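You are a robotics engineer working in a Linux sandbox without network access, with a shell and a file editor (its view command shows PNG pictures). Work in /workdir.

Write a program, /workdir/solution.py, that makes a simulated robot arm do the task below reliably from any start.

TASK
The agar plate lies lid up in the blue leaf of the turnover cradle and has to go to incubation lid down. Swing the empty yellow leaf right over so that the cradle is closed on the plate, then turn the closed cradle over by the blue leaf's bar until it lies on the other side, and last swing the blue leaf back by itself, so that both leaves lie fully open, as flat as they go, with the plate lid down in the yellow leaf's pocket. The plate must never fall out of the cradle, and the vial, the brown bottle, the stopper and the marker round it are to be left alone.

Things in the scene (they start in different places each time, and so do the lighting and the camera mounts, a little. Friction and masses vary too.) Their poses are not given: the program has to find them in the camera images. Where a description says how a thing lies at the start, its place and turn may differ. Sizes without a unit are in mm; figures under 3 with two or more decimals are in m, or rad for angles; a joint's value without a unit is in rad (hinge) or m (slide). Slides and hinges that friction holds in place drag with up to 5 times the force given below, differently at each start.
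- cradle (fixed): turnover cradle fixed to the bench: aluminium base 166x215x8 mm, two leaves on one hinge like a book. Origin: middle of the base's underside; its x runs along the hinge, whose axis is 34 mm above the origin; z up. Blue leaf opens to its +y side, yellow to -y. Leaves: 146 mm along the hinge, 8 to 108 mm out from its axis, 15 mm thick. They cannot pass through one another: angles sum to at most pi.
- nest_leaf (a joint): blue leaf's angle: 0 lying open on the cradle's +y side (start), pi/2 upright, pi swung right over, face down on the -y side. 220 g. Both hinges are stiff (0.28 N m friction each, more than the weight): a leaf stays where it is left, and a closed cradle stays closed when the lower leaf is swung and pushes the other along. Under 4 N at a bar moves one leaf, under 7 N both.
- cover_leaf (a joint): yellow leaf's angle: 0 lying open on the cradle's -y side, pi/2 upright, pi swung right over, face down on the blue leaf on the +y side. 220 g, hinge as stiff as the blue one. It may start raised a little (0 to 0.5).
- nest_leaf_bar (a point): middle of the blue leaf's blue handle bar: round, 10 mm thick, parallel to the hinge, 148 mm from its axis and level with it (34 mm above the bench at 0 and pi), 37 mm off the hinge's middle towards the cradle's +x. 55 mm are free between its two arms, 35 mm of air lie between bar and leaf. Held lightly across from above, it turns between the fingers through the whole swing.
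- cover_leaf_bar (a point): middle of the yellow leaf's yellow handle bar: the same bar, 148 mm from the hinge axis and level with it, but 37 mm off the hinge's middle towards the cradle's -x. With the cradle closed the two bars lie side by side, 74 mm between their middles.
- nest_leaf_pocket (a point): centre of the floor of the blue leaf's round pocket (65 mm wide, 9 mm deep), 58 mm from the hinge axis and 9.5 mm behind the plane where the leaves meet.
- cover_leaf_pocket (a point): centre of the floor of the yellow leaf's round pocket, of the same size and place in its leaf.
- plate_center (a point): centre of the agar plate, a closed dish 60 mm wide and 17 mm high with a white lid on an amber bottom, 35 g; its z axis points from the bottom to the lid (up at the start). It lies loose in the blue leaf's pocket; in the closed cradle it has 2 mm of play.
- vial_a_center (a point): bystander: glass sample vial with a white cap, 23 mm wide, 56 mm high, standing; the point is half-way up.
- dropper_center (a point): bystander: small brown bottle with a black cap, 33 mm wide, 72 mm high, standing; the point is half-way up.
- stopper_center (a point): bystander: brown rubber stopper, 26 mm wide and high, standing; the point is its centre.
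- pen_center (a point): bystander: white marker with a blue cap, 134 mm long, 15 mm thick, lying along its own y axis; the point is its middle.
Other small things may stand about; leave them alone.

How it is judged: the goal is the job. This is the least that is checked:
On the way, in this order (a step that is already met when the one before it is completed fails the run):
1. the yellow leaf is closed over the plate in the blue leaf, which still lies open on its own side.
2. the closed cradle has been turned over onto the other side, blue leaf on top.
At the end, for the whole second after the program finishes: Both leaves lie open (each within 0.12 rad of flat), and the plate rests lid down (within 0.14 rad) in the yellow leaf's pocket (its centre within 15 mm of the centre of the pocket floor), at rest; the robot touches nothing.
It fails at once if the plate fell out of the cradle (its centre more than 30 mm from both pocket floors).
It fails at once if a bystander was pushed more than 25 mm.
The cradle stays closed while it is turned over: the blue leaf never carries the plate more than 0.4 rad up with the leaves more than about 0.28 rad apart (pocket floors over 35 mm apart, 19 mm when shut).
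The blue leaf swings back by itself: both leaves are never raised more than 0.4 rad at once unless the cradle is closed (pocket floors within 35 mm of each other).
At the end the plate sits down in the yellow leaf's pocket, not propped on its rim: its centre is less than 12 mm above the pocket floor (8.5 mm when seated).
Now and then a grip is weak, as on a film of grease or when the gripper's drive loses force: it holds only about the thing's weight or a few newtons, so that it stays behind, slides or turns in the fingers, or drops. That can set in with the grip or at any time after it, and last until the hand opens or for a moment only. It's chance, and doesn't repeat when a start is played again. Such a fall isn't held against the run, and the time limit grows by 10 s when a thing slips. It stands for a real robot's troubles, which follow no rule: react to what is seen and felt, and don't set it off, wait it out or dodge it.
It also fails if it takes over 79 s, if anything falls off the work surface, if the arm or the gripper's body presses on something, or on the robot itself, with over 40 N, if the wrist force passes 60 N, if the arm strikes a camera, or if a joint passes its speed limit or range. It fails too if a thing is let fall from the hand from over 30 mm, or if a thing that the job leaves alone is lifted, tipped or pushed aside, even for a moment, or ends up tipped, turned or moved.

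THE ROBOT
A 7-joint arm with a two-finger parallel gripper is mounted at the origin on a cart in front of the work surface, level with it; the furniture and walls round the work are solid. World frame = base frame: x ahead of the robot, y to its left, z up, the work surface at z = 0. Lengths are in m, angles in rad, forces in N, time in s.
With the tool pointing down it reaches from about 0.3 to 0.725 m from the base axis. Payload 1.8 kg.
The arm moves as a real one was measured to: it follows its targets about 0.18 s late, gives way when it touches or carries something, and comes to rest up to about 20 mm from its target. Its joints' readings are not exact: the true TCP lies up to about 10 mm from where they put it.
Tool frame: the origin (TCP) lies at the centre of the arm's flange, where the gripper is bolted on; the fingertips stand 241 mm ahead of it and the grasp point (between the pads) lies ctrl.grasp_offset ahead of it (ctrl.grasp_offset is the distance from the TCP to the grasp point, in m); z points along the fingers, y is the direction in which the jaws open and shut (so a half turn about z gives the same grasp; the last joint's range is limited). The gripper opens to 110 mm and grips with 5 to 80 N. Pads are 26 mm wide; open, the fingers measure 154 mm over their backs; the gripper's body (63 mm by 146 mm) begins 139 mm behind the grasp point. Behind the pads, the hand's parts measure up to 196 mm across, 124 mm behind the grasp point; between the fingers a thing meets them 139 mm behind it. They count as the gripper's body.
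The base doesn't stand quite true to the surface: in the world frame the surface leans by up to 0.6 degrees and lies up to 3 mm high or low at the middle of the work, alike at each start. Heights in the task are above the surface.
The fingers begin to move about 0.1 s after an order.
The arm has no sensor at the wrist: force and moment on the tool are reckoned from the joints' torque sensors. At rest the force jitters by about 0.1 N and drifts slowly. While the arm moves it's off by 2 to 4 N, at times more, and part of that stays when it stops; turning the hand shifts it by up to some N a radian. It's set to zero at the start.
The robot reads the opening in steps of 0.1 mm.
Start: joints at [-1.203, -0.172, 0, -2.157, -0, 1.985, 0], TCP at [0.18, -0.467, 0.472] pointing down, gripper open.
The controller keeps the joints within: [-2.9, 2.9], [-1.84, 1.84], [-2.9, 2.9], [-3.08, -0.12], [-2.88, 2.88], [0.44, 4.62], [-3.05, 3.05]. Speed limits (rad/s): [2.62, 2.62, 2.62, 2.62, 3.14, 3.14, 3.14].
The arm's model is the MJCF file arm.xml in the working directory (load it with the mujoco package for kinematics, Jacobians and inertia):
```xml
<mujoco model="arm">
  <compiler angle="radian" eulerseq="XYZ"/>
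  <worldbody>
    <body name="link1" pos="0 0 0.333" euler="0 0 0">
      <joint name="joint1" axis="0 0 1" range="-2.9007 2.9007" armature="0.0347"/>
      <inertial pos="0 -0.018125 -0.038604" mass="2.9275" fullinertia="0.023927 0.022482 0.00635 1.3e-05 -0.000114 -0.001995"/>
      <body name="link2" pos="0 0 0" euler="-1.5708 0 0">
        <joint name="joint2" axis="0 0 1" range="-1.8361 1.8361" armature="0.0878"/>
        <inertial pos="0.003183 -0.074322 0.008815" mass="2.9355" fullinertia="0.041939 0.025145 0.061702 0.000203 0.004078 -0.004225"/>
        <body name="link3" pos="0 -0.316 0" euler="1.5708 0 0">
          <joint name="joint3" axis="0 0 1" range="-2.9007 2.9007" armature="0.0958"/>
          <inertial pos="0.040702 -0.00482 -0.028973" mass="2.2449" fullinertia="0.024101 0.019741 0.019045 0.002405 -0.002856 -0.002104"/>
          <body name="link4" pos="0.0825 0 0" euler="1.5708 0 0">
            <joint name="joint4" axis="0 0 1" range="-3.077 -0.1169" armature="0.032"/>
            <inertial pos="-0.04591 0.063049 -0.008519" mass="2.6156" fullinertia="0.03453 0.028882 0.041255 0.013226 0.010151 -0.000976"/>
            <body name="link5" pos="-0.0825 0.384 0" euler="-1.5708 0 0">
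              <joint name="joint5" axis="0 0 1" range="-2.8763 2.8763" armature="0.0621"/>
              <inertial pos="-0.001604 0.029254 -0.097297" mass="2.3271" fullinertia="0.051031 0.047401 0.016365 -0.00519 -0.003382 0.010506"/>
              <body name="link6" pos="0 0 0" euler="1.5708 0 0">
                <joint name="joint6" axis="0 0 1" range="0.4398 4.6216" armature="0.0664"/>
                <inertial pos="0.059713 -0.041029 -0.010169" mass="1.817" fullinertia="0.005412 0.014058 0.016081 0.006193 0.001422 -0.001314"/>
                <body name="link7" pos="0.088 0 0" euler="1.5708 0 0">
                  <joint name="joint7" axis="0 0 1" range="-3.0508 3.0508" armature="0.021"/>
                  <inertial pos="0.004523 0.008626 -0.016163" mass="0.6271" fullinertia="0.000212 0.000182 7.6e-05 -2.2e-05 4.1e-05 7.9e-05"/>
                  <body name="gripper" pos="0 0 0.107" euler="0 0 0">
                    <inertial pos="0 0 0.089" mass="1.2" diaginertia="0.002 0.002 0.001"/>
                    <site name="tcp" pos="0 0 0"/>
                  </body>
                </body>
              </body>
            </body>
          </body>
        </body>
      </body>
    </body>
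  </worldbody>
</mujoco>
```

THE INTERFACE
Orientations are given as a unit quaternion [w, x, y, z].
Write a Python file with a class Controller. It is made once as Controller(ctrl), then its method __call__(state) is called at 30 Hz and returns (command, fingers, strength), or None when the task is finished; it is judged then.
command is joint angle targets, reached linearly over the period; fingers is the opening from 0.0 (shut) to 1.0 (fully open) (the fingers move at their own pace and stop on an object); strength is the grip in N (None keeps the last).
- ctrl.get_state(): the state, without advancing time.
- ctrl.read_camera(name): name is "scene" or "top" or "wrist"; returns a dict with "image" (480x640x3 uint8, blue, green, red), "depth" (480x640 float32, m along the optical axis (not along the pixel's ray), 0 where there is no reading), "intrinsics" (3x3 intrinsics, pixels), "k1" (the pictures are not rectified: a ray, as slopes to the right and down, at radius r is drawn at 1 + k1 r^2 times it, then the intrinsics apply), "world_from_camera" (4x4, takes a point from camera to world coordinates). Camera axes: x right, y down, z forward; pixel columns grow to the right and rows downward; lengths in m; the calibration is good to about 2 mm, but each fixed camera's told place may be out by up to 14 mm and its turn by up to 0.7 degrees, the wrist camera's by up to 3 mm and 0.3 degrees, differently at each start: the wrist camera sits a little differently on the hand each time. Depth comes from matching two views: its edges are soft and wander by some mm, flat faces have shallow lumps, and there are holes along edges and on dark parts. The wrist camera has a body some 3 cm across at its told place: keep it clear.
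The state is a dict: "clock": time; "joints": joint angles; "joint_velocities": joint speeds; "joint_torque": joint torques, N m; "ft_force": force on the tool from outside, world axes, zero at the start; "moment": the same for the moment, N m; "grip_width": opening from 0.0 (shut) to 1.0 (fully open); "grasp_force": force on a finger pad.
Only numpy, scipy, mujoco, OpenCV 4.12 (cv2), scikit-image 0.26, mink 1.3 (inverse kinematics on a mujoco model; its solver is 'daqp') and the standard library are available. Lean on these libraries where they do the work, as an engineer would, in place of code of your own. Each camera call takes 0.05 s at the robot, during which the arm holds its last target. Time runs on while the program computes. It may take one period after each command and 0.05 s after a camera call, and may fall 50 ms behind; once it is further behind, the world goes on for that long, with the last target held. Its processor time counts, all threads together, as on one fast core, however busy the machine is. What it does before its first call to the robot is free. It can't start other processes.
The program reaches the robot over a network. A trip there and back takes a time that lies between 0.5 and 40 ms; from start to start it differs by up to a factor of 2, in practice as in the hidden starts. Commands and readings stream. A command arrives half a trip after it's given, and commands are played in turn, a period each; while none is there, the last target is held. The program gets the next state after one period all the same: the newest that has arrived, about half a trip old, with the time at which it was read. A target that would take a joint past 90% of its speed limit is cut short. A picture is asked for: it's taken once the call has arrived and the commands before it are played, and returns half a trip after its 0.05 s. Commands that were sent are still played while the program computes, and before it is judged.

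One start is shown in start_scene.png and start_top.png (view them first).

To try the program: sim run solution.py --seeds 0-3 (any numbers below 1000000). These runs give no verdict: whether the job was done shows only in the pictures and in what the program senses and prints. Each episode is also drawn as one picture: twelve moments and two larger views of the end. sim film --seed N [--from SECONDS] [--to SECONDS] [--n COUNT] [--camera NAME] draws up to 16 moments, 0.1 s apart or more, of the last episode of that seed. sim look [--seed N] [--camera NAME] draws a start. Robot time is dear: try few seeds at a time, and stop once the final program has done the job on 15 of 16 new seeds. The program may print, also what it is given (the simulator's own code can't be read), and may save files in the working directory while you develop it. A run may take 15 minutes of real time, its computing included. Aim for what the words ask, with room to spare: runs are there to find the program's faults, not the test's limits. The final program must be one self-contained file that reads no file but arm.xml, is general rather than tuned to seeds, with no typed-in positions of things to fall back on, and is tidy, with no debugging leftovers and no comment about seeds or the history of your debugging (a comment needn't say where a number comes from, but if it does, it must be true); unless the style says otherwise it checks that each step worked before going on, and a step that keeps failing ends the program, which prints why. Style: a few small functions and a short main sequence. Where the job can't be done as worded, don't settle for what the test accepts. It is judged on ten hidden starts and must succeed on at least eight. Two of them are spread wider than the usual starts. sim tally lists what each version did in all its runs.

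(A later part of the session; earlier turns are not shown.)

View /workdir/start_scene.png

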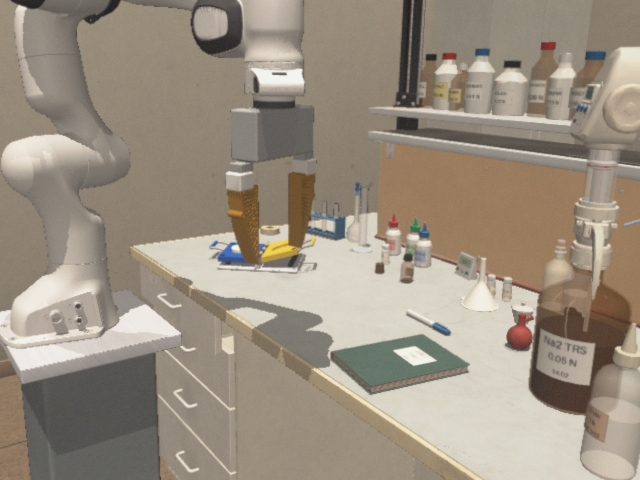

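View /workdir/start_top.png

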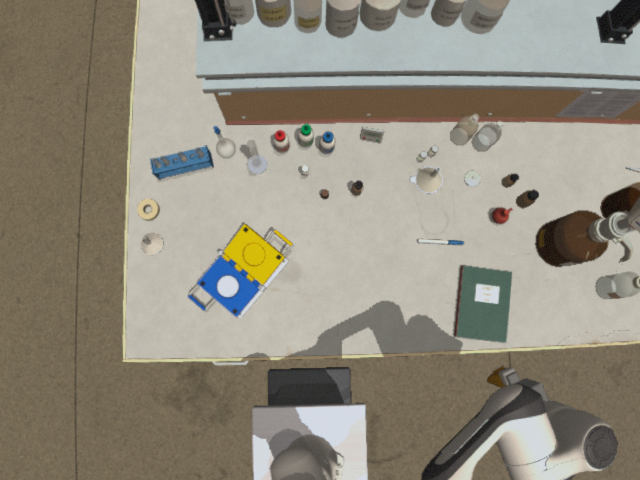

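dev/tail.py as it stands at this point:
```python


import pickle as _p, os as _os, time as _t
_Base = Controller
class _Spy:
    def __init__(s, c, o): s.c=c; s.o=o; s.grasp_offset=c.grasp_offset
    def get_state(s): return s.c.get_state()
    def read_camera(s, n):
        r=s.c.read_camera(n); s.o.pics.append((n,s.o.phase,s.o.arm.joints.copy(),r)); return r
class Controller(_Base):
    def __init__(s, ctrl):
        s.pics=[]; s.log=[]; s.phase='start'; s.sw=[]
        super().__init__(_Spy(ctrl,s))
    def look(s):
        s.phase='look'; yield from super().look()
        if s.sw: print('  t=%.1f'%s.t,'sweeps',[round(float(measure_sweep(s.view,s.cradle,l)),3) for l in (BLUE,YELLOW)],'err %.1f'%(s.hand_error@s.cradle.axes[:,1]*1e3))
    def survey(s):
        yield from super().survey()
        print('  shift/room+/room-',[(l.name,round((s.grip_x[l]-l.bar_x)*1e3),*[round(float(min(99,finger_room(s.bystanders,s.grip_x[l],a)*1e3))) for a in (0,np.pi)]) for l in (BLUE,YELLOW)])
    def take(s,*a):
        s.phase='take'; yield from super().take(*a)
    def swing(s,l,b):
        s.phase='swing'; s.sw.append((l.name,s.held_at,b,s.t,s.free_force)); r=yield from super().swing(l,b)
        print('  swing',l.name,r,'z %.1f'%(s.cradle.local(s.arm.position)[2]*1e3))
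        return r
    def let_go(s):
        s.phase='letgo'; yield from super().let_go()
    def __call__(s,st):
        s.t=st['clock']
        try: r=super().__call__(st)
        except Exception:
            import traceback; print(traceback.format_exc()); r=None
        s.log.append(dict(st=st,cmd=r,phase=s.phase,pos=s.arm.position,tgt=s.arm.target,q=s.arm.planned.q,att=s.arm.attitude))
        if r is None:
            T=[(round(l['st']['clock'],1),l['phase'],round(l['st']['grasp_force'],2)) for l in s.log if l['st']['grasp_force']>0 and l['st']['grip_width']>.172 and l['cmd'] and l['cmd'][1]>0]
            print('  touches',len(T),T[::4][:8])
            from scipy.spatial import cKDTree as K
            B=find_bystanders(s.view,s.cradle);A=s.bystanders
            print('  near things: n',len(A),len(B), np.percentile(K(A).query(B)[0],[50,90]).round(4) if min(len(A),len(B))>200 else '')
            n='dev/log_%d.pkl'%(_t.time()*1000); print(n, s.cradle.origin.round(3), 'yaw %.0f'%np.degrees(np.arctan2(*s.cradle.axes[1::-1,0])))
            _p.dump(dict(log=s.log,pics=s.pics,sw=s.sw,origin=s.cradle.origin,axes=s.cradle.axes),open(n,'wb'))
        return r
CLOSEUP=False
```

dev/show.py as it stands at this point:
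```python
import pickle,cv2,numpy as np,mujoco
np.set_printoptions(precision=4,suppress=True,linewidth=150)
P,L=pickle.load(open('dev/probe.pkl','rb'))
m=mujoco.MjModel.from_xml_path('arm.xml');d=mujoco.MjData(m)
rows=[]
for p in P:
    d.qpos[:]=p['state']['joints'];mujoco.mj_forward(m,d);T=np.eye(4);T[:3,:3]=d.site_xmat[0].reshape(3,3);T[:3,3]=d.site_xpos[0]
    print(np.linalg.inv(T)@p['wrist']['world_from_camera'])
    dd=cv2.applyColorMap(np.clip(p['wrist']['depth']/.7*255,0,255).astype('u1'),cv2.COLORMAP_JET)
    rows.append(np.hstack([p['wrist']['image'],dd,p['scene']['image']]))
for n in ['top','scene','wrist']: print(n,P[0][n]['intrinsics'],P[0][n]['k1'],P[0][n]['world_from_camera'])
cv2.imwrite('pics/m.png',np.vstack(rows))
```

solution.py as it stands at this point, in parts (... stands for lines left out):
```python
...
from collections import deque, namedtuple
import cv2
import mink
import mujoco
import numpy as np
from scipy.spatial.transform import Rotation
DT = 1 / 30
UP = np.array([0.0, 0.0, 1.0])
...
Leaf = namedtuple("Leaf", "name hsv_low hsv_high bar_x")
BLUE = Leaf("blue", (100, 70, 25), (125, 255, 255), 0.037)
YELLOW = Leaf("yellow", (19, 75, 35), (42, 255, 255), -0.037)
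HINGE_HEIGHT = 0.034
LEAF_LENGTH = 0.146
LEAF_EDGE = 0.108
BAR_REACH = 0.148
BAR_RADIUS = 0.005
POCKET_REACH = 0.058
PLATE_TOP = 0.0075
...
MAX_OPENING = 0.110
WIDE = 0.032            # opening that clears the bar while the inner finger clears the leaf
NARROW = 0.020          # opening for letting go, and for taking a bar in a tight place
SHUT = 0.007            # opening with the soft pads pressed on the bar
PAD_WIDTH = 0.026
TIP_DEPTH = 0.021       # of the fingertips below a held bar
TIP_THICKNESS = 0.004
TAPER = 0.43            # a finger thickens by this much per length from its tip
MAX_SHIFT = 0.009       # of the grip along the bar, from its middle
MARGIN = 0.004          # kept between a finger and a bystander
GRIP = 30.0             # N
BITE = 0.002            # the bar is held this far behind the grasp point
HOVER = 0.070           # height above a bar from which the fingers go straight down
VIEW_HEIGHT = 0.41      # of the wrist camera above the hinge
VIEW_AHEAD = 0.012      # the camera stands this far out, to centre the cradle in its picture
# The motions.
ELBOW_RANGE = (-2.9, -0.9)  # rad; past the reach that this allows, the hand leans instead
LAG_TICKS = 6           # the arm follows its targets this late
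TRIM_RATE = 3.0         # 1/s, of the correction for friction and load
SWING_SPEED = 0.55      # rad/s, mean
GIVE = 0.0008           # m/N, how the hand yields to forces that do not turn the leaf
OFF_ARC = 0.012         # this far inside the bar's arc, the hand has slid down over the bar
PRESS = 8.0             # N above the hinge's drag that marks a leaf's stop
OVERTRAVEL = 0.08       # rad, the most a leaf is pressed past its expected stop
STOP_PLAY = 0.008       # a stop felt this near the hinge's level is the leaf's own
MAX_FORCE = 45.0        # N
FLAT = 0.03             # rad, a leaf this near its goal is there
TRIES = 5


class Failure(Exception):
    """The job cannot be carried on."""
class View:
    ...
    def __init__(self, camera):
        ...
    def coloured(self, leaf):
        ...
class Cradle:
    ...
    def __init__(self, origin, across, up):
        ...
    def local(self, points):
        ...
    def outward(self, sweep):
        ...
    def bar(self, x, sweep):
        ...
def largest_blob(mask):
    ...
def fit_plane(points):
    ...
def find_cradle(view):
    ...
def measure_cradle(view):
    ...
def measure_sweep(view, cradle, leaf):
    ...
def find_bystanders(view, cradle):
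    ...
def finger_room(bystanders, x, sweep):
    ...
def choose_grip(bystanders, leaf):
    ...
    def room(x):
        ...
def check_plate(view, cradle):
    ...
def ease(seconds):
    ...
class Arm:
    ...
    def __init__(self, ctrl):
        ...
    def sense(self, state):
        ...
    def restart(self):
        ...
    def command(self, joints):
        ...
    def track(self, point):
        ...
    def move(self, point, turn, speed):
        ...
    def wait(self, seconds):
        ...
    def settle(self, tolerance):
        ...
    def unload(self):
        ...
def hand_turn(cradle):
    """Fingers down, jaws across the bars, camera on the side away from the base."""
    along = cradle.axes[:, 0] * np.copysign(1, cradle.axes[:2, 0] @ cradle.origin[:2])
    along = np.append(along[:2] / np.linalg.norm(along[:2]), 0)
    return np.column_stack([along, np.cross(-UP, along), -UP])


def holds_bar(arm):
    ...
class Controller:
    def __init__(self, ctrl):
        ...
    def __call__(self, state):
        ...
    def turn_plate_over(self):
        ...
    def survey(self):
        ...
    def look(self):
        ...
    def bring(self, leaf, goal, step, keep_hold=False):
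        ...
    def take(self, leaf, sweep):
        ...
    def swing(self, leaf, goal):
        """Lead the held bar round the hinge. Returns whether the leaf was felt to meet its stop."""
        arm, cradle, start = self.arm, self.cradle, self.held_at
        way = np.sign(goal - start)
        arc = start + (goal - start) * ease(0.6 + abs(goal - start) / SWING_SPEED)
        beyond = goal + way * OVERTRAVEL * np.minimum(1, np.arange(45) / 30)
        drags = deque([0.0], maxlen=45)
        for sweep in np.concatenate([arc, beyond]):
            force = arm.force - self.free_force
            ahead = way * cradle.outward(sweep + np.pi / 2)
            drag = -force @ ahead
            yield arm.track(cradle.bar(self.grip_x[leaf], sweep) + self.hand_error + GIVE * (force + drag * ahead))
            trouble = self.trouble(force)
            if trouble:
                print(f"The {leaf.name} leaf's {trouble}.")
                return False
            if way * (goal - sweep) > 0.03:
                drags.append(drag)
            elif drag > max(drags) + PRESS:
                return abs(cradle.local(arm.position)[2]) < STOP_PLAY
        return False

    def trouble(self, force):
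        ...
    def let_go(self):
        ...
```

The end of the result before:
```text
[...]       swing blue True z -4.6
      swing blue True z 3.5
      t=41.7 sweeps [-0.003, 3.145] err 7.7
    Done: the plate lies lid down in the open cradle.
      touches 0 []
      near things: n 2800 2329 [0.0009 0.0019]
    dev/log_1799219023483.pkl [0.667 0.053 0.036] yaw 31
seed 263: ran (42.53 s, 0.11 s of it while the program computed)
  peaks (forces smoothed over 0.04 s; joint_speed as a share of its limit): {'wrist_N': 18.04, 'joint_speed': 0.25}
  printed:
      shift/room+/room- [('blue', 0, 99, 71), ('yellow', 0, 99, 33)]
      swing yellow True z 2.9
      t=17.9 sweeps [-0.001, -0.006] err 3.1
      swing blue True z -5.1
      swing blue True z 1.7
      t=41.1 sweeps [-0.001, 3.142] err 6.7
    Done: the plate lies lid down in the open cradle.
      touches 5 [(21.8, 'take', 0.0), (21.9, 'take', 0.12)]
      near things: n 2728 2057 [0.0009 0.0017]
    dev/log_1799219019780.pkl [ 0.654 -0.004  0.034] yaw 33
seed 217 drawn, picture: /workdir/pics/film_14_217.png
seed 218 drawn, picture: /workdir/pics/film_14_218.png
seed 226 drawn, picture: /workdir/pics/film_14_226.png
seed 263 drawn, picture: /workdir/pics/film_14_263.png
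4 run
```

```bash
cd /workdir; python - <<'E'
s=open('solution.py').read()
def rep(a,b):
    global s
    assert s.count(a)==1,a
    s=s.replace(a,b)
rep("drags = deque([0.0], maxlen=45)","drags = deque([MAX_DRAG], maxlen=45)  # the worst case stands until 1.5 s of drag has been felt")
rep("(goal - sweep) > 0.03:","(goal - sweep) > STOP_ZONE:")
rep("PRESS = 8.0 ","MAX_DRAG = 22.0         # N at a bar, with both hinges at their stiffest\nSTOP_ZONE = 0.15        # rad before a goal from which the leaf's stop is felt for\nPRESS = 8.0 ")
rep("MAX_FORCE = 45.0","MAX_FORCE = 42.0")
rep('''    """Fingers down, jaws across the bars, camera on the side away from the base."""
    along = cradle.axes[:, 0] * np.copysign(1, cradle.axes[:2, 0] @ cradle.origin[:2])
    along = np.append(along[:2] / np.linalg.norm(along[:2]), 0)
''','''    """Fingers down, jaws across the bars, camera towards the cradle's +x."""
    along = np.append(cradle.axes[:2, 0] / np.linalg.norm(cradle.axes[:2, 0]), 0)
''')
open('solution.py','w').write(s)
E
cat > dev/fault2.py <<'E'

_Logged = Controller
class Controller(_Logged):
    """swing 2 is cut off 0.1 rad short; swing 4 (blue back) gets a 0.3 s weak grip while lifting"""
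    def trouble(s, f):
        _, y, z = s.cradle.local(s.arm.position)
        if len(s.sw) == 2 and y < 0 and z < 22: return "swing is cut short by the test"
        return super().trouble(f)
    def __call__(s, st):
        r = super().__call__(st)
        if r is not None and s.phase == 'swing' and len(s.sw) == 4 and 1.2 < s.t - s.sw[-1][3] < 1.5: r = (r[0], r[1], 5.0)
        return r
E
cat solution.py dev/tail.py dev/fault2.py > dev/runC.py; sim run dev/runC.py --seeds 0,278; cat solution.py
```

```text
seed 0: ran (51.64 s, 0.06 s of it while the program computed)
  peaks (forces smoothed over 0.04 s; joint_speed as a share of its limit): {'wrist_N': 27.38, 'joint_speed': 0.31}
  printed:
      shift/room+/room- [('blue', 0, 99, 99), ('yellow', 0, 99, 99)]
      swing yellow True z 2.5
      t=17.7 sweeps [-0.002, -0.002] err 3.0
    The blue leaf's swing is cut short by the test.
      swing blue False z 152.5
      t=29.6 sweeps [1.666, 1.666] err 4.4
    The blue leaf is 1.48 rad short: taking its bar again.
      swing blue True z -4.5
      swing blue True z 1.2
      t=50.3 sweeps [-0.002, 3.141] err 2.3
    Done: the plate lies lid down in the open cradle.
      touches 0 []
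      near things: n 0 0 
    dev/log_1799219159515.pkl [ 0.542 -0.136  0.04 ] yaw -24
seed 278: ran (58.82 s, 0.12 s of it while the program computed)
  peaks (forces smoothed over 0.04 s; joint_speed as a share of its limit): {'wrist_N': 19.78, 'joint_speed': 0.45}
  printed:
      shift/room+/room- [('blue', -9, 5, 99), ('yellow', 0, 99, 99)]
      swing yellow True z 2.1
      t=17.7 sweeps [-0.001, -0.0] err 2.0
    The blue leaf's swing is cut short by the test.
      swing blue False z 150.5
      t=28.4 sweeps [1.679, 1.679] err 5.1
    The blue leaf is 1.46 rad short: taking its bar again.
      swing blue False z -7.3
      t=41.7 sweeps [3.145, 3.142] err 3.8
      swing blue True z 3.4
      t=57.4 sweeps [-0.001, 3.145] err 3.8
    Done: the plate lies lid down in the open cradle.
      touches 19 [(21.4, 'take', 0.0), (21.5, 'take', 0.02), (54.7, 'letgo', 0.02), (54.8, 'letgo', 0.02), (54.9, 'letgo', 0.01)]
      near things: n 1534 1525 [0.001  0.0054]
    dev/log_1799219169286.pkl [ 0.675 -0.185  0.035] yaw -1
seed 0 drawn, picture: /workdir/pics/film_16_0.png
seed 278 drawn, picture: /workdir/pics/film_16_278.png
2 run
"""Turn an agar plate over with the two-leaf turnover cradle.

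The top camera finds the cradle roughly and the wrist camera exactly. Each leaf is
taken by its bar from above, clear of whatever stands near, and led round the hinge
until it meets its stop. If the bar slips or the leaf is not seen to have arrived, the
hand looks where the leaf is and takes the bar again.

A leaf's place is given as its sweep: the angle about the hinge from the cradle's +y
side (0) over the top to its -y side (pi), counted the same way for both leaves.
"""
from collections import deque, namedtuple

import cv2
import mink
import mujoco
import numpy as np
from scipy.spatial.transform import Rotation

DT = 1 / 30
UP = np.array([0.0, 0.0, 1.0])

# The cradle, in a frame at the middle of its hinge axis (m).
Leaf = namedtuple("Leaf", "name hsv_low hsv_high bar_x")
BLUE = Leaf("blue", (100, 70, 25), (125, 255, 255), 0.037)
YELLOW = Leaf("yellow", (19, 75, 35), (42, 255, 255), -0.037)
HINGE_HEIGHT = 0.034
LEAF_LENGTH = 0.146
LEAF_EDGE = 0.108
BAR_REACH = 0.148
BAR_RADIUS = 0.005
POCKET_REACH = 0.058
PLATE_TOP = 0.0075

# The hand.
MAX_OPENING = 0.110
WIDE = 0.032            # opening that clears the bar while the inner finger clears the leaf
NARROW = 0.020          # opening for letting go, and for taking a bar in a tight place
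SHUT = 0.007            # opening with the soft pads pressed on the bar
PAD_WIDTH = 0.026
TIP_DEPTH = 0.021       # of the fingertips below a held bar
TIP_THICKNESS = 0.004
TAPER = 0.43            # a finger thickens by this much per length from its tip
MAX_SHIFT = 0.009       # of the grip along the bar, from its middle
MARGIN = 0.004          # kept between a finger and a bystander
GRIP = 30.0             # N
BITE = 0.002            # the bar is held this far behind the grasp point
HOVER = 0.070           # height above a bar from which the fingers go straight down
VIEW_HEIGHT = 0.41      # of the wrist camera above the hinge
VIEW_AHEAD = 0.012      # the camera stands this far out, to centre the cradle in its picture

# The motions.
ELBOW_RANGE = (-2.9, -0.9)  # rad; past the reach that this allows, the hand leans instead
LAG_TICKS = 6           # the arm follows its targets this late
TRIM_RATE = 3.0         # 1/s, of the correction for friction and load
SWING_SPEED = 0.55      # rad/s, mean
GIVE = 0.0008           # m/N, how the hand yields to forces that do not turn the leaf
OFF_ARC = 0.012         # this far inside the bar's arc, the hand has slid down over the bar
MAX_DRAG = 22.0         # N at a bar, with both hinges at their stiffest
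STOP_ZONE = 0.15        # rad before a goal from which the leaf's stop is felt for
PRESS = 8.0             # N above the hinge's drag that marks a leaf's stop
OVERTRAVEL = 0.08       # rad, the most a leaf is pressed past its expected stop
STOP_PLAY = 0.008       # a stop felt this near the hinge's level is the leaf's own
MAX_FORCE = 42.0        # N
FLAT = 0.03             # rad, a leaf this near its goal is there
TRIES = 5


class Failure(Exception):
    """The job cannot be carried on."""


# ---------------------------------------------------------------- seeing

class View:
    """One picture as rays, world points and colours, pixel by pixel."""

    def __init__(self, camera):
        rows, cols = camera["depth"].shape
        pixels = np.mgrid[:cols, :rows].T.reshape(-1, 1, 2).astype(np.float32)
        slopes = cv2.undistortPoints(pixels, camera["intrinsics"], np.array([camera["k1"], 0, 0, 0]))
        pose = camera["world_from_camera"]
        self.eye = pose[:3, 3]
        self.rays = np.dstack([slopes.reshape(rows, cols, 2), np.ones((rows, cols))]) @ pose[:3, :3].T
        self.depth = camera["depth"]
        self.points = self.eye + self.rays * self.depth[..., None]
        self.hsv = cv2.cvtColor(camera["image"], cv2.COLOR_BGR2HSV)

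    def coloured(self, leaf):
        return cv2.inRange(self.hsv, leaf.hsv_low, leaf.hsv_high) > 0


class Cradle:
    """The cradle's frame: origin on the hinge axis, x along it, y to the blue leaf's side."""

    def __init__(self, origin, across, up):
        x = np.cross(across, up)
        x /= np.linalg.norm(x)
        self.origin = origin
        self.axes = np.column_stack([x, np.cross(up, x), up])

    def local(self, points):
        return (points - self.origin) @ self.axes

    def outward(self, sweep):
        return self.axes @ [0, np.cos(sweep), np.sin(sweep)]

    def bar(self, x, sweep):
        return self.origin + x * self.axes[:, 0] + BAR_REACH * self.outward(sweep)


def largest_blob(mask):
    count, labels, stats, _ = cv2.connectedComponentsWithStats(mask.astype(np.uint8))
    if count < 2 or stats[1:, cv2.CC_STAT_AREA].max() < 300:
        raise Failure("the cradle's leaves are not in sight")
    return labels == 1 + np.argmax(stats[1:, cv2.CC_STAT_AREA])


def fit_plane(points):
    """Middle and upward normal of the plane that most of the points lie in."""
    near = np.abs(points[:, 2] - np.median(points[:, 2])) < 0.01
    for band in (0.005, 0.003, 0.002, 0.002):
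        middle = points[near].mean(axis=0)
        normal = np.linalg.eigh(np.cov(points[near].T))[1][:, 0]
        near = np.abs((points - middle) @ normal) < band
    return middle, normal * np.sign(normal[2])


def find_cradle(view):
    """The open cradle's rough frame, from the middles of its two coloured leaves."""
    in_reach = np.linalg.norm(view.points[..., :2], axis=2) < 0.85
    low = (view.depth > 0) & in_reach & (np.abs(view.points[..., 2] - 0.06) < 0.07)
    yellow = view.points[largest_blob(view.coloured(YELLOW) & low)].mean(axis=0)
    beside = np.linalg.norm(view.points - yellow, axis=2) < 0.21
    blue = view.points[largest_blob(view.coloured(BLUE) & low & beside)].mean(axis=0)
    cradle = Cradle(blue, blue - yellow, UP)
    cradle.origin = blue - POCKET_REACH * cradle.axes[:, 1]
    return cradle


def measure_cradle(view):
    """The open cradle's exact frame, from the bench's plane and the blue leaf's outline."""
    rough = find_cradle(view)
    local = rough.local(view.points)
    bench = (view.depth > 0) & (np.abs(local[..., 2] + HINGE_HEIGHT) < 0.015)
    _, up = fit_plane(view.points[bench][::10])
    rough = Cradle(rough.origin, rough.axes[:, 1], up)

    # Depth is soft at edges, so the outline is where the rays meet the leaf's plane.
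    face = largest_blob(view.coloured(BLUE) & (np.linalg.norm(local, axis=2) < 0.2))
    rough.origin = rough.origin + up * np.median(rough.local(view.points[face])[:, 2])
    rays = view.rays[face]
    flat = rough.local(view.eye + rays * ((rough.origin - view.eye) @ up / (rays @ up))[:, None])[:, :2]
    clear_of_hinge = flat[:, 1] > 0.025
    corners = cv2.boxPoints(cv2.minAreaRect(flat[clear_of_hinge].astype(np.float32)))
    outer = corners[np.argsort(corners[:, 1])[2:]]
    left, right = outer[np.argsort(outer[:, 0])] @ rough.axes[:, :2].T + rough.origin
    if abs(np.linalg.norm(right - left) - LEAF_LENGTH) > 0.008:
        raise Failure("the blue leaf's outline has the wrong size")
    cradle = Cradle(rough.origin, np.cross(up, right - left), up)
    cradle.origin = (left + right) / 2 - LEAF_EDGE * cradle.axes[:, 1]
    return cradle


def measure_sweep(view, cradle, leaf):
    """A leaf's sweep, from where its bar is seen."""
    core = cv2.erode(view.coloured(leaf).astype(np.uint8), np.ones((5, 5), np.uint8)) > 0
    core &= view.depth > 0
    rays = view.rays[core] / np.linalg.norm(view.rays[core], axis=1, keepdims=True)
    x, y, z = cradle.local(view.points[core] + 0.9 * BAR_RADIUS * rays).T
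    on_bar = (np.abs(x - leaf.bar_x) < 0.02) & (np.abs(np.hypot(y, z) - BAR_REACH) < 0.012) & (z > -0.015)
    if on_bar.sum() < 30:
        raise Failure(f"the {leaf.name} bar is not in sight")
    return np.pi / 2 - np.median(np.arctan2(y[on_bar], z[on_bar]))


def find_bystanders(view, cradle):
    """Points, in the cradle's frame, on things that stand just outside the bars' arcs."""
    relief = cv2.morphologyEx(view.depth, cv2.MORPH_GRADIENT, np.ones((3, 3), np.uint8))
    local = cradle.local(view.points[(view.depth > 0) & (relief < 0.008)])
    reach = np.hypot(local[:, 1], local[:, 2])
    return local[(reach > BAR_REACH + 0.010) & (reach < 0.25) & (np.abs(local[:, 2] - 0.035) < 0.06)]


def finger_room(bystanders, x, sweep):
    """How far from the bar's axis the outer finger's pad may stand, at x along it and at this sweep."""
    along, across, height = bystanders.T
    out = np.sign(np.cos(sweep)) * across - BAR_REACH * abs(np.cos(sweep))
    above_tip = height - BAR_REACH * np.sin(sweep) + TIP_DEPTH
    aside = np.maximum(0, np.abs(along - x) - PAD_WIDTH / 2 - MARGIN)  # the further aside, the less it counts
    room = out - (TIP_THICKNESS + TAPER * above_tip) + 4 * aside
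    room = np.sort(room[(out > 0) & (above_tip > -MARGIN)])
    strays = 15
    return room[strays] if len(room) > strays else np.inf


def choose_grip(bystanders, leaf):
    """The x nearest the bar's middle that leaves the fingers room at both ends of the swing."""
    def room(x):
        return min(finger_room(bystanders, x, 0.0), finger_room(bystanders, x, np.pi), WIDE / 2 + 2 * MARGIN)

    shifts = sorted(np.linspace(-MAX_SHIFT, MAX_SHIFT, 7), key=abs)
    best = max((leaf.bar_x + shift for shift in shifts), key=room)
    if room(best) < SHUT / 2:
        raise Failure(f"something stands too near the {leaf.name} bar's path for a finger to pass")
    return best


def check_plate(view, cradle):
    """Fail unless the plate sits level in the yellow pocket with its amber bottom up."""
    local = cradle.local(view.points)
    disc = (view.depth > 0) & (np.hypot(local[..., 0], local[..., 1] + POCKET_REACH) < 0.022)
    middle, normal = fit_plane(local[disc])
    if abs(middle[2] - PLATE_TOP) > 0.004 or normal[2] < np.cos(0.12):
        raise Failure("the plate does not sit flat in the yellow pocket")
    if np.median(view.hsv[disc][:, 1]) < 60:
        raise Failure("the plate still shows its white lid")


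# ---------------------------------------------------------------- moving

def ease(seconds):
    """Fractions from 0 to 1, one for each tick, that start and stop smoothly."""
    ticks = max(2, round(seconds / DT))
    return (1 - np.cos(np.pi * np.arange(1, ticks + 1) / ticks)) / 2


class Arm:
    """Leads the grasp point along a path. Its motions are generators of commands."""

    def __init__(self, ctrl):
        spec = mujoco.MjSpec.from_file("arm.xml")
        spec.body("gripper").add_site(name="grasp", pos=[0, 0, ctrl.grasp_offset + BITE])
        spec.joint("joint4").range = ELBOW_RANGE
        model = spec.compile()
        self.planned, self.measured = mink.Configuration(model), mink.Configuration(model)
        self.pose_task = mink.FrameTask("grasp", "site", position_cost=30.0, orientation_cost=1.0)
        self.elbow_task = mink.PostureTask(model, cost=[0, 0, 0.1, 0, 0, 0, 0])
        self.elbow_task.set_target(np.zeros(7))
        self.opening = MAX_OPENING
        self.force = np.zeros(3)
        self.sense(ctrl.get_state())
        self.restart()

    def sense(self, state):
        self.joints = np.array(state["joints"])
        self.measured.update(self.joints)
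        tool = self.measured.get_transform_frame_to_world("grasp", "site")
        self.position, self.attitude = tool.translation(), tool.rotation().as_matrix()
        self.force = self.force + 0.3 * (state["ft_force"] - self.force)
        self.width = state["grip_width"] * MAX_OPENING

    def restart(self):
        """Plan on from where the arm really is."""
        self.planned.update(self.joints)
        self.past = deque([self.joints], maxlen=LAG_TICKS)
        self.trim = np.zeros(7)
        self.target, self.turn = self.position, self.attitude

    def command(self, joints):
        return joints, self.opening / MAX_OPENING, GRIP

    def track(self, point):
        """One tick's command: the joints for the point, trimmed by the error summed so far."""
        self.target = point
        self.pose_task.set_target(mink.SE3.from_rotation_and_translation(mink.SO3.from_matrix(self.turn), point))
        for _ in range(2):
            step = mink.solve_ik(self.planned, [self.pose_task, self.elbow_task], 1.0, "daqp", damping=1e-2)
            self.planned.integrate_inplace(step, 1.0)
        self.trim = np.clip(self.trim + TRIM_RATE * DT * (self.past[0] - self.joints), -0.25, 0.25)
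        self.past.append(self.planned.q)
        return self.command(self.planned.q + self.trim)

    def move(self, point, turn, speed):
        start, first = self.target, self.turn
        twist = Rotation.from_matrix(turn @ first.T).as_rotvec()
        for part in ease(max(0.4 + np.linalg.norm(point - start) / speed, np.linalg.norm(twist) / 0.9)):
            self.turn = Rotation.from_rotvec(part * twist).as_matrix() @ first
            yield self.track(start + part * (point - start))

    def wait(self, seconds):
        for _ in ease(seconds):
            yield self.track(self.target)

    def settle(self, tolerance):
        """Hold the target until the hand has stayed near it for a moment, 1.5 s at most."""
        calm = 0
        for _ in ease(1.5):
            yield self.track(self.target)
            calm = calm + 1 if np.linalg.norm(self.position - self.target) < tolerance else 0
            if calm >= 5:
                return

    def unload(self):
        """Take the strain off the arm, so that it does not spring when the fingers open."""
        joints = self.planned.q + self.trim
        for _ in ease(0.45):
            joints = joints + 0.3 * (self.joints - joints)
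            yield self.command(joints)
        self.restart()


# ---------------------------------------------------------------- the job

def hand_turn(cradle):
    """Fingers down, jaws across the bars, camera towards the cradle's +x."""
    along = np.append(cradle.axes[:2, 0] / np.linalg.norm(cradle.axes[:2, 0]), 0)
    return np.column_stack([along, np.cross(-UP, along), -UP])


def holds_bar(arm):
    return SHUT / 2 < arm.width < 3 * BAR_RADIUS


class Controller:
    def __init__(self, ctrl):
        self.ctrl = ctrl
        self.arm = Arm(ctrl)
        self.hand_error = np.zeros(3)  # where the hand met the last bar, from where that was seen
        self.held_at = None            # sweep of the bar in the hand, if there is one
        self.job = self.turn_plate_over()

    def __call__(self, state):
        self.arm.sense(state)
        try:
            return next(self.job, None)
        except Failure as reason:
            print(f"Stopped: {reason}.")
            return None

    def turn_plate_over(self):
        yield from self.survey()
        yield from self.bring(YELLOW, 0.0, "close the cradle")
        yield from self.bring(BLUE, np.pi, "turn the closed cradle over", keep_hold=True)
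        yield from self.bring(BLUE, 0.0, "swing the blue leaf back")
        yield from self.bring(YELLOW, np.pi, "leave the yellow leaf flat")
        check_plate(self.view, self.cradle)
        print("Done: the plate lies lid down in the open cradle.")

    def survey(self):
        """Find the cradle, the things round it, and where to grip each bar."""
        self.cradle = find_cradle(View(self.ctrl.read_camera("top")))
        eye = self.ctrl.read_camera("wrist")["world_from_camera"][:3, 3]
        eye_to_grasp = self.arm.attitude.T @ (self.arm.position - eye)
        self.view_point = self.cradle.origin + hand_turn(self.cradle) @ (eye_to_grasp + [VIEW_AHEAD, 0, -VIEW_HEIGHT])
        self.arm.opening = WIDE
        yield from self.look()
        self.cradle = measure_cradle(self.view)
        self.bystanders = find_bystanders(self.view, self.cradle)
        self.grip_x = {leaf: choose_grip(self.bystanders, leaf) for leaf in (BLUE, YELLOW)}

    def look(self):
        yield from self.arm.move(self.view_point, hand_turn(self.cradle), 0.22)
        yield from self.arm.wait(0.4)
        self.view = View(self.ctrl.read_camera("wrist"))

    def bring(self, leaf, goal, step, keep_hold=False):
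        """Swing a leaf until it is seen at its goal or, if the hold is to be kept, felt to be there."""
        for attempt in range(TRIES + 1):
            if self.held_at is None:
                sweep = measure_sweep(self.view, self.cradle, leaf)
                if abs(sweep - goal) < FLAT:
                    return
                if attempt == TRIES:
                    raise Failure(f"could not {step} in {TRIES} tries")
                if attempt:
                    print(f"The {leaf.name} leaf is {abs(sweep - goal):.2f} rad short: taking its bar again.")
                yield from self.take(leaf, sweep)
            arrived = self.held_at is not None and (yield from self.swing(leaf, goal))
            yield from self.arm.unload()
            if arrived and keep_hold:
                self.held_at = goal
                return
            yield from self.let_go()
            yield from self.look()

    def take(self, leaf, sweep):
        """Grip a bar from above."""
        arm, across = self.arm, self.cradle.axes[:, 1]
        bar = self.cradle.bar(self.grip_x[leaf], sweep)
        room = finger_room(self.bystanders, self.grip_x[leaf], sweep)
        arm.opening = np.clip(2 * (room - 2 * MARGIN), NARROW, WIDE)
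        yield from arm.move(bar + self.hand_error + HOVER * UP, hand_turn(self.cradle), 0.18)
        yield from arm.settle(0.004)
        free = arm.force
        for command in arm.move(bar + self.hand_error, arm.turn, 0.05):
            yield command
            if (arm.force - free) @ UP > 10:
                print("The fingers met something on the way down.")
                return
        yield from arm.settle(0.003)
        self.free_force = arm.force
        arm.opening = 0.0
        yield from arm.wait(0.5)
        if not holds_bar(arm):
            print("The fingers did not close on the bar.")
            return
        self.hand_error = across * ((arm.position - bar) @ across)
        self.held_at = sweep

    def swing(self, leaf, goal):
        """Lead the held bar round the hinge. Returns whether the leaf was felt to meet its stop."""
        arm, cradle, start = self.arm, self.cradle, self.held_at
        way = np.sign(goal - start)
        arc = start + (goal - start) * ease(0.6 + abs(goal - start) / SWING_SPEED)
        beyond = goal + way * OVERTRAVEL * np.minimum(1, np.arange(45) / 30)
        drags = deque([MAX_DRAG], maxlen=45)  # the worst case stands until 1.5 s of drag has been felt
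        for sweep in np.concatenate([arc, beyond]):
            force = arm.force - self.free_force
            ahead = way * cradle.outward(sweep + np.pi / 2)
            drag = -force @ ahead
            yield arm.track(cradle.bar(self.grip_x[leaf], sweep) + self.hand_error + GIVE * (force + drag * ahead))
            trouble = self.trouble(force)
            if trouble:
                print(f"The {leaf.name} leaf's {trouble}.")
                return False
            if way * (goal - sweep) > STOP_ZONE:
                drags.append(drag)
            elif drag > max(drags) + PRESS:
                return abs(cradle.local(arm.position)[2]) < STOP_PLAY
        return False

    def trouble(self, force):
        """What is wrong with the hold on the bar, if anything."""
        _, y, z = self.cradle.local(self.arm.position - self.hand_error)
        if not holds_bar(self.arm):
            return "bar has slipped from the grip"
        if np.hypot(y, z) < BAR_REACH - OFF_ARC:
            return "bar is sliding up the fingers"
        if np.linalg.norm(force) > MAX_FORCE:
            return "hinge resists too hard"
        return None

    def let_go(self):
        """Open the fingers and draw them straight up, until they clear the bar's arc."""
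        arm = self.arm
        self.held_at = None
        arm.opening = NARROW
        yield from arm.wait(0.3)
        _, y, z = self.cradle.local(arm.position - self.hand_error)
        under_arc = max(0.0, np.sqrt(max(0.0, BAR_REACH**2 - y**2)) - z)
        yield from arm.move(arm.target + (under_arc + HOVER) * UP, hand_turn(self.cradle), 0.14)
```

```bash
cd /workdir; python - <<'E'
s=open('solution.py').read()
def rep(a,b,n=1):
    global s
    assert s.count(a)==n,(a,s.count(a))
    s=s.replace(a,b)
a=s.index("def hand_turn");b=s.index("def holds_bar")
s=s[:a]+s[b:]
rep('''np.cross(up, x), up])
''','''np.cross(up, x), up])
        self.hand_turn = self.axes * [1, -1, -1]  # fingers down, jaws across the bars
''')
s=s.replace("hand_turn(self.cradle)","self.cradle.hand_turn")
rep('''        self.cradle = measure_cradle(self.view)
        self.bystanders = find_bystanders(self.view, self.cradle)
''','''        # The bench is nearly level. Most of the tilt seen is the hand's own, so it holds for pictures only.
        self.seen = measure_cradle(self.view)
        self.cradle = Cradle(self.seen.origin, self.seen.axes[:, 1], UP)
        self.bystanders = find_bystanders(self.view, self.seen)
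''')
rep("check_plate(self.view, self.cradle)","check_plate(self.view, self.seen)")
rep("measure_sweep(self.view, self.cradle, leaf)","measure_sweep(self.view, self.seen, leaf)")
rep('''        arm.opening = np.clip(2 * (room''','''        if room < NARROW / 2:
            print(f"Something stands so near the {leaf.name} bar that a finger may brush it.")
        arm.opening = np.clip(2 * (room''')
rep('''        self.view_point = self.cradle.origin + self.cradle.hand_turn @ (eye_to_grasp + [VIEW_AHEAD, 0, -VIEW_HEIGHT])
''','''        eye_point = self.cradle.origin + self.cradle.axes @ [VIEW_AHEAD, 0, VIEW_HEIGHT]
        self.view_point = eye_point + self.cradle.hand_turn @ eye_to_grasp
''')
rep('''        self.pose_task.set_target(mink.SE3.from_rotation_and_translation(mink.SO3.from_matrix(self.turn), point))
''','''        rotation = mink.SO3.from_matrix(self.turn)
        self.pose_task.set_target(mink.SE3.from_rotation_and_translation(rotation, point))
''')
rep('''            yield arm.track(cradle.bar(self.grip_x[leaf], sweep) + self.hand_error + GIVE * (force + drag * ahead))
''','''            on_arc = cradle.bar(self.grip_x[leaf], sweep) + self.hand_error
            yield arm.track(on_arc + GIVE * (force + drag * ahead))
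''')
rep('''"""Grip a bar from above."""''','''"""Grip a bar from above, and note in held_at if that worked."""''')
# align the trailing comments of the constants
import re
s=re.sub(r'(?m)^([A-Z_]+ = [^#\n]*?)\s+# ',lambda m:m.group(1).ljust(28)+'# ',s)
open('solution.py','w').write(s)
t=open('dev/tail.py').read().replace("(s.view,s.cradle","(s.view,s.seen");open('dev/tail.py','w').write(t)
E
sed -i 's/z < 22/z < .026/; s/len(s.sw) == 4/len(s.sw) == 4/' dev/fault2.py; sed -n 20,66p solution.py; cat solution.py dev/tail.py dev/fault2.py > dev/runC.py; sim run dev/runC.py --seeds 0,217
```

```text
UP = np.array([0.0, 0.0, 1.0])# The cradle, in a frame at the middle of its hinge axis (m).
Leaf = namedtuple("Leaf", "name hsv_low hsv_high bar_x")
BLUE = Leaf("blue", (100, 70, 25), (125, 255, 255), 0.037)
YELLOW = Leaf("yellow", (19, 75, 35), (42, 255, 255), -0.037)
HINGE_HEIGHT = 0.034
LEAF_LENGTH = 0.146
LEAF_EDGE = 0.108
BAR_REACH = 0.148
BAR_RADIUS = 0.005
POCKET_REACH = 0.058
PLATE_TOP = 0.0075          # The hand.
MAX_OPENING = 0.110
WIDE = 0.032                # opening that clears the bar while the inner finger clears the leaf
NARROW = 0.020              # opening for letting go, and for taking a bar in a tight place
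SHUT = 0.007                # opening with the soft pads pressed on the bar
PAD_WIDTH = 0.026
TIP_DEPTH = 0.021           # of the fingertips below a held bar
TIP_THICKNESS = 0.004
TAPER = 0.43                # a finger thickens by this much per length from its tip
MAX_SHIFT = 0.009           # of the grip along the bar, from its middle
MARGIN = 0.004              # kept between a finger and a bystander
GRIP = 30.0                 # N
BITE = 0.002                # the bar is held this far behind the grasp point
HOVER = 0.070               # height above a bar from which the fingers go straight down
VIEW_HEIGHT = 0.41          # of the wrist camera above the hinge
VIEW_AHEAD = 0.012          # the camera stands this far out, to centre the cradle in its picture

# The motions.
ELBOW_RANGE = (-2.9, -0.9)  # rad; past the reach that this allows, the hand leans instead
LAG_TICKS = 6               # the arm follows its targets this late
TRIM_RATE = 3.0             # 1/s, of the correction for friction and load
SWING_SPEED = 0.55          # rad/s, mean
GIVE = 0.0008               # m/N, how the hand yields to forces that do not turn the leaf
OFF_ARC = 0.012             # this far inside the bar's arc, the hand has slid down over the bar
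MAX_DRAG = 22.0             # N at a bar, with both hinges at their stiffest
STOP_ZONE = 0.15            # rad before a goal from which the leaf's stop is felt for
PRESS = 8.0                 # N above the hinge's drag that marks a leaf's stop
OVERTRAVEL = 0.08           # rad, the most a leaf is pressed past its expected stop
STOP_PLAY = 0.008           # a stop felt this near the hinge's level is the leaf's own
MAX_FORCE = 42.0            # N
FLAT = 0.03                 # rad, a leaf this near its goal is there
TRIES = 5


class Failure(Exception):
    """The job cannot be carried on."""

seed 0: ran (61.81 s, 0.13 s of it while the program computed)
  peaks (forces smoothed over 0.04 s; joint_speed as a share of its limit): {'wrist_N': 29.03, 'joint_speed': 0.32}
  printed:
      shift/room+/room- [('blue', 0, 99, 99), ('yellow', 0, 99, 99)]
      swing yellow True z -1.6
      t=18.3 sweeps [-0.002, -0.001] err 3.7
    The blue leaf's swing is cut short by the test.
      swing blue False z 24.9
      t=32.7 sweeps [3.045, 3.043] err 4.4
    The blue leaf is 0.10 rad short: taking its bar again.
      swing blue False z -2.4
      t=43.8 sweeps [3.144, 3.144] err 3.3
      swing blue True z -1.3
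      t=60.4 sweeps [-0.003, 3.144] err 3.2
    Done: the plate lies lid down in the open cradle.
      touches 0 []
      near things: n 0 3 
    dev/log_1799219296330.pkl [ 0.542 -0.136  0.04 ] yaw -24
seed 217: ran (60.46 s, 0.13 s of it while the program computed)
  peaks (forces smoothed over 0.04 s; joint_speed as a share of its limit): {'wrist_N': 25.32, 'joint_speed': 0.49}
  printed:
      shift/room+/room- [('blue', 9, 99, 13), ('yellow', 0, 99, 99)]
      swing yellow True z -2.0
      t=18.7 sweeps [-0.001, -0.003] err 5.3
    The blue leaf's swing is cut short by the test.
      swing blue False z 25.9
      t=32.0 sweeps [3.028, 3.027] err 5.7
    The blue leaf is 0.11 rad short: taking its bar again.
      swing blue False z -2.7
      t=43.0 sweeps [3.142, 3.143] err 4.7
      swing blue True z -3.0
      t=59.0 sweeps [-0.001, 3.144] err 4.5
    Done: the plate lies lid down in the open cradle.
      touches 0 []
      near things: n 3463 2745 [0.0012 0.0025]
    dev/log_1799219300247.pkl [0.667 0.039 0.036] yaw 31
seed 0 drawn, picture: /workdir/pics/film_18_0.png
seed 217 drawn, picture: /workdir/pics/film_18_217.png
2 run
```

```bash
cd /workdir; python - <<'E'
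s=open('solution.py').read()
s=s.replace("1.0])# The cradle,","1.0])\n\n# The cradle,").replace("0.0075          # The hand.","0.0075\n\n# The hand.")
open('solution.py','w').write(s)
E
sed -n 17,38p solution.py; sim run solution.py --seeds 1000-1007
```

```text
from scipy.spatial.transform import Rotation

DT = 1 / 30
UP = np.array([0.0, 0.0, 1.0])

# The cradle, in a frame at the middle of its hinge axis (m).
Leaf = namedtuple("Leaf", "name hsv_low hsv_high bar_x")
BLUE = Leaf("blue", (100, 70, 25), (125, 255, 255), 0.037)
YELLOW = Leaf("yellow", (19, 75, 35), (42, 255, 255), -0.037)
HINGE_HEIGHT = 0.034
LEAF_LENGTH = 0.146
LEAF_EDGE = 0.108
BAR_REACH = 0.148
BAR_RADIUS = 0.005
POCKET_REACH = 0.058
PLATE_TOP = 0.0075

# The hand.
MAX_OPENING = 0.110
WIDE = 0.032                # opening that clears the bar while the inner finger clears the leaf
NARROW = 0.020              # opening for letting go, and for taking a bar in a tight place
SHUT = 0.007                # opening with the soft pads pressed on the bar
seed 1000: ran (43.23 s)
  peaks (forces smoothed over 0.04 s; joint_speed as a share of its limit): {'wrist_N': 21.89, 'joint_speed': 0.29}
  printed:
    Done: the plate lies lid down in the open cradle.
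seed 1001: ran (42.43 s)
  peaks (forces smoothed over 0.04 s; joint_speed as a share of its limit): {'wrist_N': 22.0, 'joint_speed': 0.25}
  printed:
    Done: the plate lies lid down in the open cradle.
seed 1002: ran (43.0 s, 0.07 s of it while the program computed)
  peaks (forces smoothed over 0.04 s; joint_speed as a share of its limit): {'wrist_N': 25.2, 'joint_speed': 0.31}
  printed:
    Done: the plate lies lid down in the open cradle.
seed 1003: ran (42.45 s)
  peaks (forces smoothed over 0.04 s; joint_speed as a share of its limit): {'wrist_N': 27.3, 'joint_speed': 0.27}
  printed:
    Done: the plate lies lid down in the open cradle.
seed 1004: ran (44.57 s, 0.07 s of it while the program computed)
  peaks (forces smoothed over 0.04 s; joint_speed as a share of its limit): {'wrist_N': 22.9, 'joint_speed': 0.26}
  printed:
    Done: the plate lies lid down in the open cradle.
seed 1005: ran (44.16 s, 0.07 s of it while the program computed)
  peaks (forces smoothed over 0.04 s; joint_speed as a share of its limit): {'wrist_N': 25.58, 'joint_speed': 0.28}
  printed:
    Done: the plate lies lid down in the open cradle.
seed 1006: ran (44.15 s, 0.06 s of it while the program computed)
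  peaks (forces smoothed over 0.04 s; joint_speed as a share of its limit): {'wrist_N': 23.74, 'joint_speed': 0.34}
  printed:
    Done: the plate lies lid down in the open cradle.
seed 1007: ran (44.28 s, 0.08 s of it while the program computed)
  peaks (forces smoothed over 0.04 s; joint_speed as a share of its limit): {'wrist_N': 23.18, 'joint_speed': 0.35}
  printed:
    Done: the plate lies lid down in the open cradle.
seed 1000 drawn, picture: /workdir/pics/film_26_1000.png
seed 1001 drawn, picture: /workdir/pics/film_26_1001.png
seed 1002 drawn, picture: /workdir/pics/film_26_1002.png
seed 1003 drawn, picture: /workdir/pics/film_26_1003.png
seed 1004 drawn, picture: /workdir/pics/film_26_1004.png
seed 1005 drawn, picture: /workdir/pics/film_26_1005.png
seed 1006 drawn, picture: /workdir/pics/film_26_1006.png
seed 1007 drawn, picture: /workdir/pics/film_26_1007.png
8 run
```

```bash
cd /workdir; sim run solution.py --seeds 1008-1015; python -c "
import cv2,glob,numpy as np
I=[]
for s in range(1000,1016):
    i=cv2.imread(glob.glob(f'pics/film_*_{s}.png')[0])[675:1000,:600];i=cv2.resize(i,(480,260));cv2.putText(i,str(s),(5,250),0,.8,(0,0,255),2);I.append(i)
cv2.imwrite('pics/m.png',np.vstack([np.hstack(I[k:k+4]) for k in range(0,16,4)]))"; sim tally
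```

View /workdir/pics/m.png

```text
seed 1008: ran (43.16 s, 0.07 s of it while the program computed)
  peaks (forces smoothed over 0.04 s; joint_speed as a share of its limit): {'wrist_N': 25.46, 'joint_speed': 0.26}
  printed:
    Done: the plate lies lid down in the open cradle.
seed 1009: ran (43.27 s, 0.07 s of it while the program computed)
  peaks (forces smoothed over 0.04 s; joint_speed as a share of its limit): {'wrist_N': 26.03, 'joint_speed': 0.34}
  printed:
    Done: the plate lies lid down in the open cradle.
seed 1010: ran (43.1 s)
  peaks (forces smoothed over 0.04 s; joint_speed as a share of its limit): {'wrist_N': 25.03, 'joint_speed': 0.26}
  printed:
    Done: the plate lies lid down in the open cradle.
seed 1011: ran (42.49 s, 0.07 s of it while the program computed)
  peaks (forces smoothed over 0.04 s; joint_speed as a share of its limit): {'wrist_N': 22.27, 'joint_speed': 0.35}
  printed:
    Done: the plate lies lid down in the open cradle.
seed 1012: ran (42.68 s)
  peaks (forces smoothed over 0.04 s; joint_speed as a share of its limit): {'wrist_N': 20.79, 'joint_speed': 0.26}
  printed:
    Done: the plate lies lid down in the open cradle.
seed 1013: ran (42.63 s)
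  peaks (forces smoothed over 0.04 s; joint_speed as a share of its limit): {'wrist_N': 23.4, 'joint_speed': 0.33}
  printed:
    Done: the plate lies lid down in the open cradle.
seed 1014: ran (43.19 s, 0.07 s of it while the program computed)
  peaks (forces smoothed over 0.04 s; joint_speed as a share of its limit): {'wrist_N': 23.44, 'joint_speed': 0.25}
  printed:
    Done: the plate lies lid down in the open cradle.
seed 1015: ran (44.58 s, 0.06 s of it while the program computed)
  peaks (forces smoothed over 0.04 s; joint_speed as a share of its limit): {'wrist_N': 21.41, 'joint_speed': 0.34}
  printed:
    Done: the plate lies lid down in the open cradle.
seed 1008 drawn, picture: /workdir/pics/film_34_1008.png
seed 1009 drawn, picture: /workdir/pics/film_34_1009.png
seed 1010 drawn, picture: /workdir/pics/film_34_1010.png
seed 1011 drawn, picture: /workdir/pics/film_34_1011.png
seed 1012 drawn, picture: /workdir/pics/film_34_1012.png
seed 1013 drawn, picture: /workdir/pics/film_34_1013.png
seed 1014 drawn, picture: /workdir/pics/film_34_1014.png
seed 1015 drawn, picture: /workdir/pics/film_34_1015.png
8 run
version 1, dev/probe.py: 1 runs, on seeds 0; peak wrist force 1 N, highest fall 0 mm, largest shift of a thing to be left alone 1 mm
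version 2, dev/run.py: 1 runs, on seeds 0; peak wrist force 28 N, highest fall 0 mm, largest shift of a thing to be left alone 1 mm
version 3, dev/run.py: 4 runs, on seeds 111,115,124,135; peak wrist force 23 N, highest fall 0 mm, largest shift of a thing to be left alone 0 mm
version 4, dev/runA.py: 2 runs, on seeds 217,307; peak wrist force 22 N, highest fall 0 mm, largest shift of a thing to be left alone 0 mm
version 5, dev/runB.py: 2 runs, on seeds 226,284; peak wrist force 22 N, highest fall 0 mm, largest shift of a thing to be left alone 1 mm
version 6, dev/run.py: 4 runs, on seeds 217-218,226,263; peak wrist force 23 N, highest fall 0 mm, largest shift of a thing to be left alone 0 mm
version 7, dev/runC.py: 2 runs, on seeds 0,278; peak wrist force 27 N, highest fall 0 mm, largest shift of a thing to be left alone 3 mm
version 8, dev/runC.py: 2 runs, on seeds 0,217; peak wrist force 29 N, highest fall 0 mm, largest shift of a thing to be left alone 1 mm
version 9, solution.py as it stands: 16 runs, on seeds 1000-1015; peak wrist force 27 N, highest fall 0 mm, largest shift of a thing to be left alone 0 mm
```

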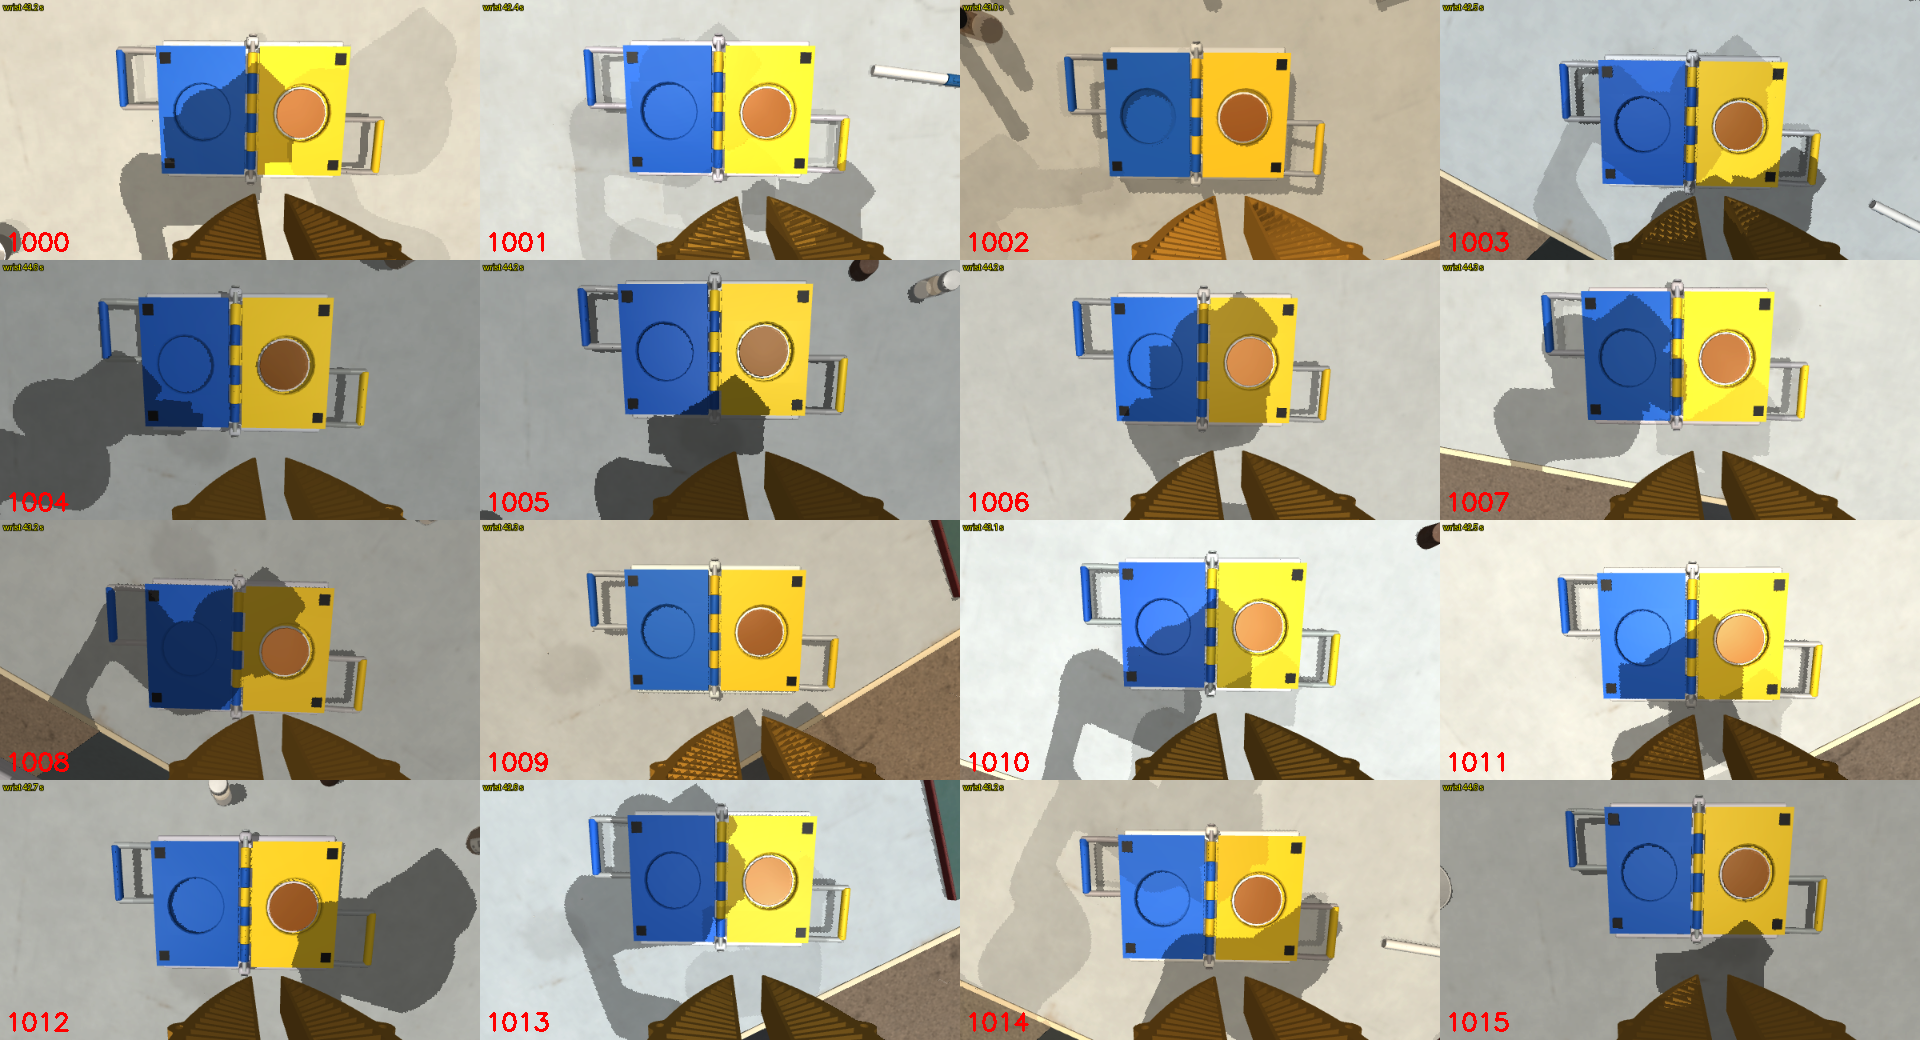

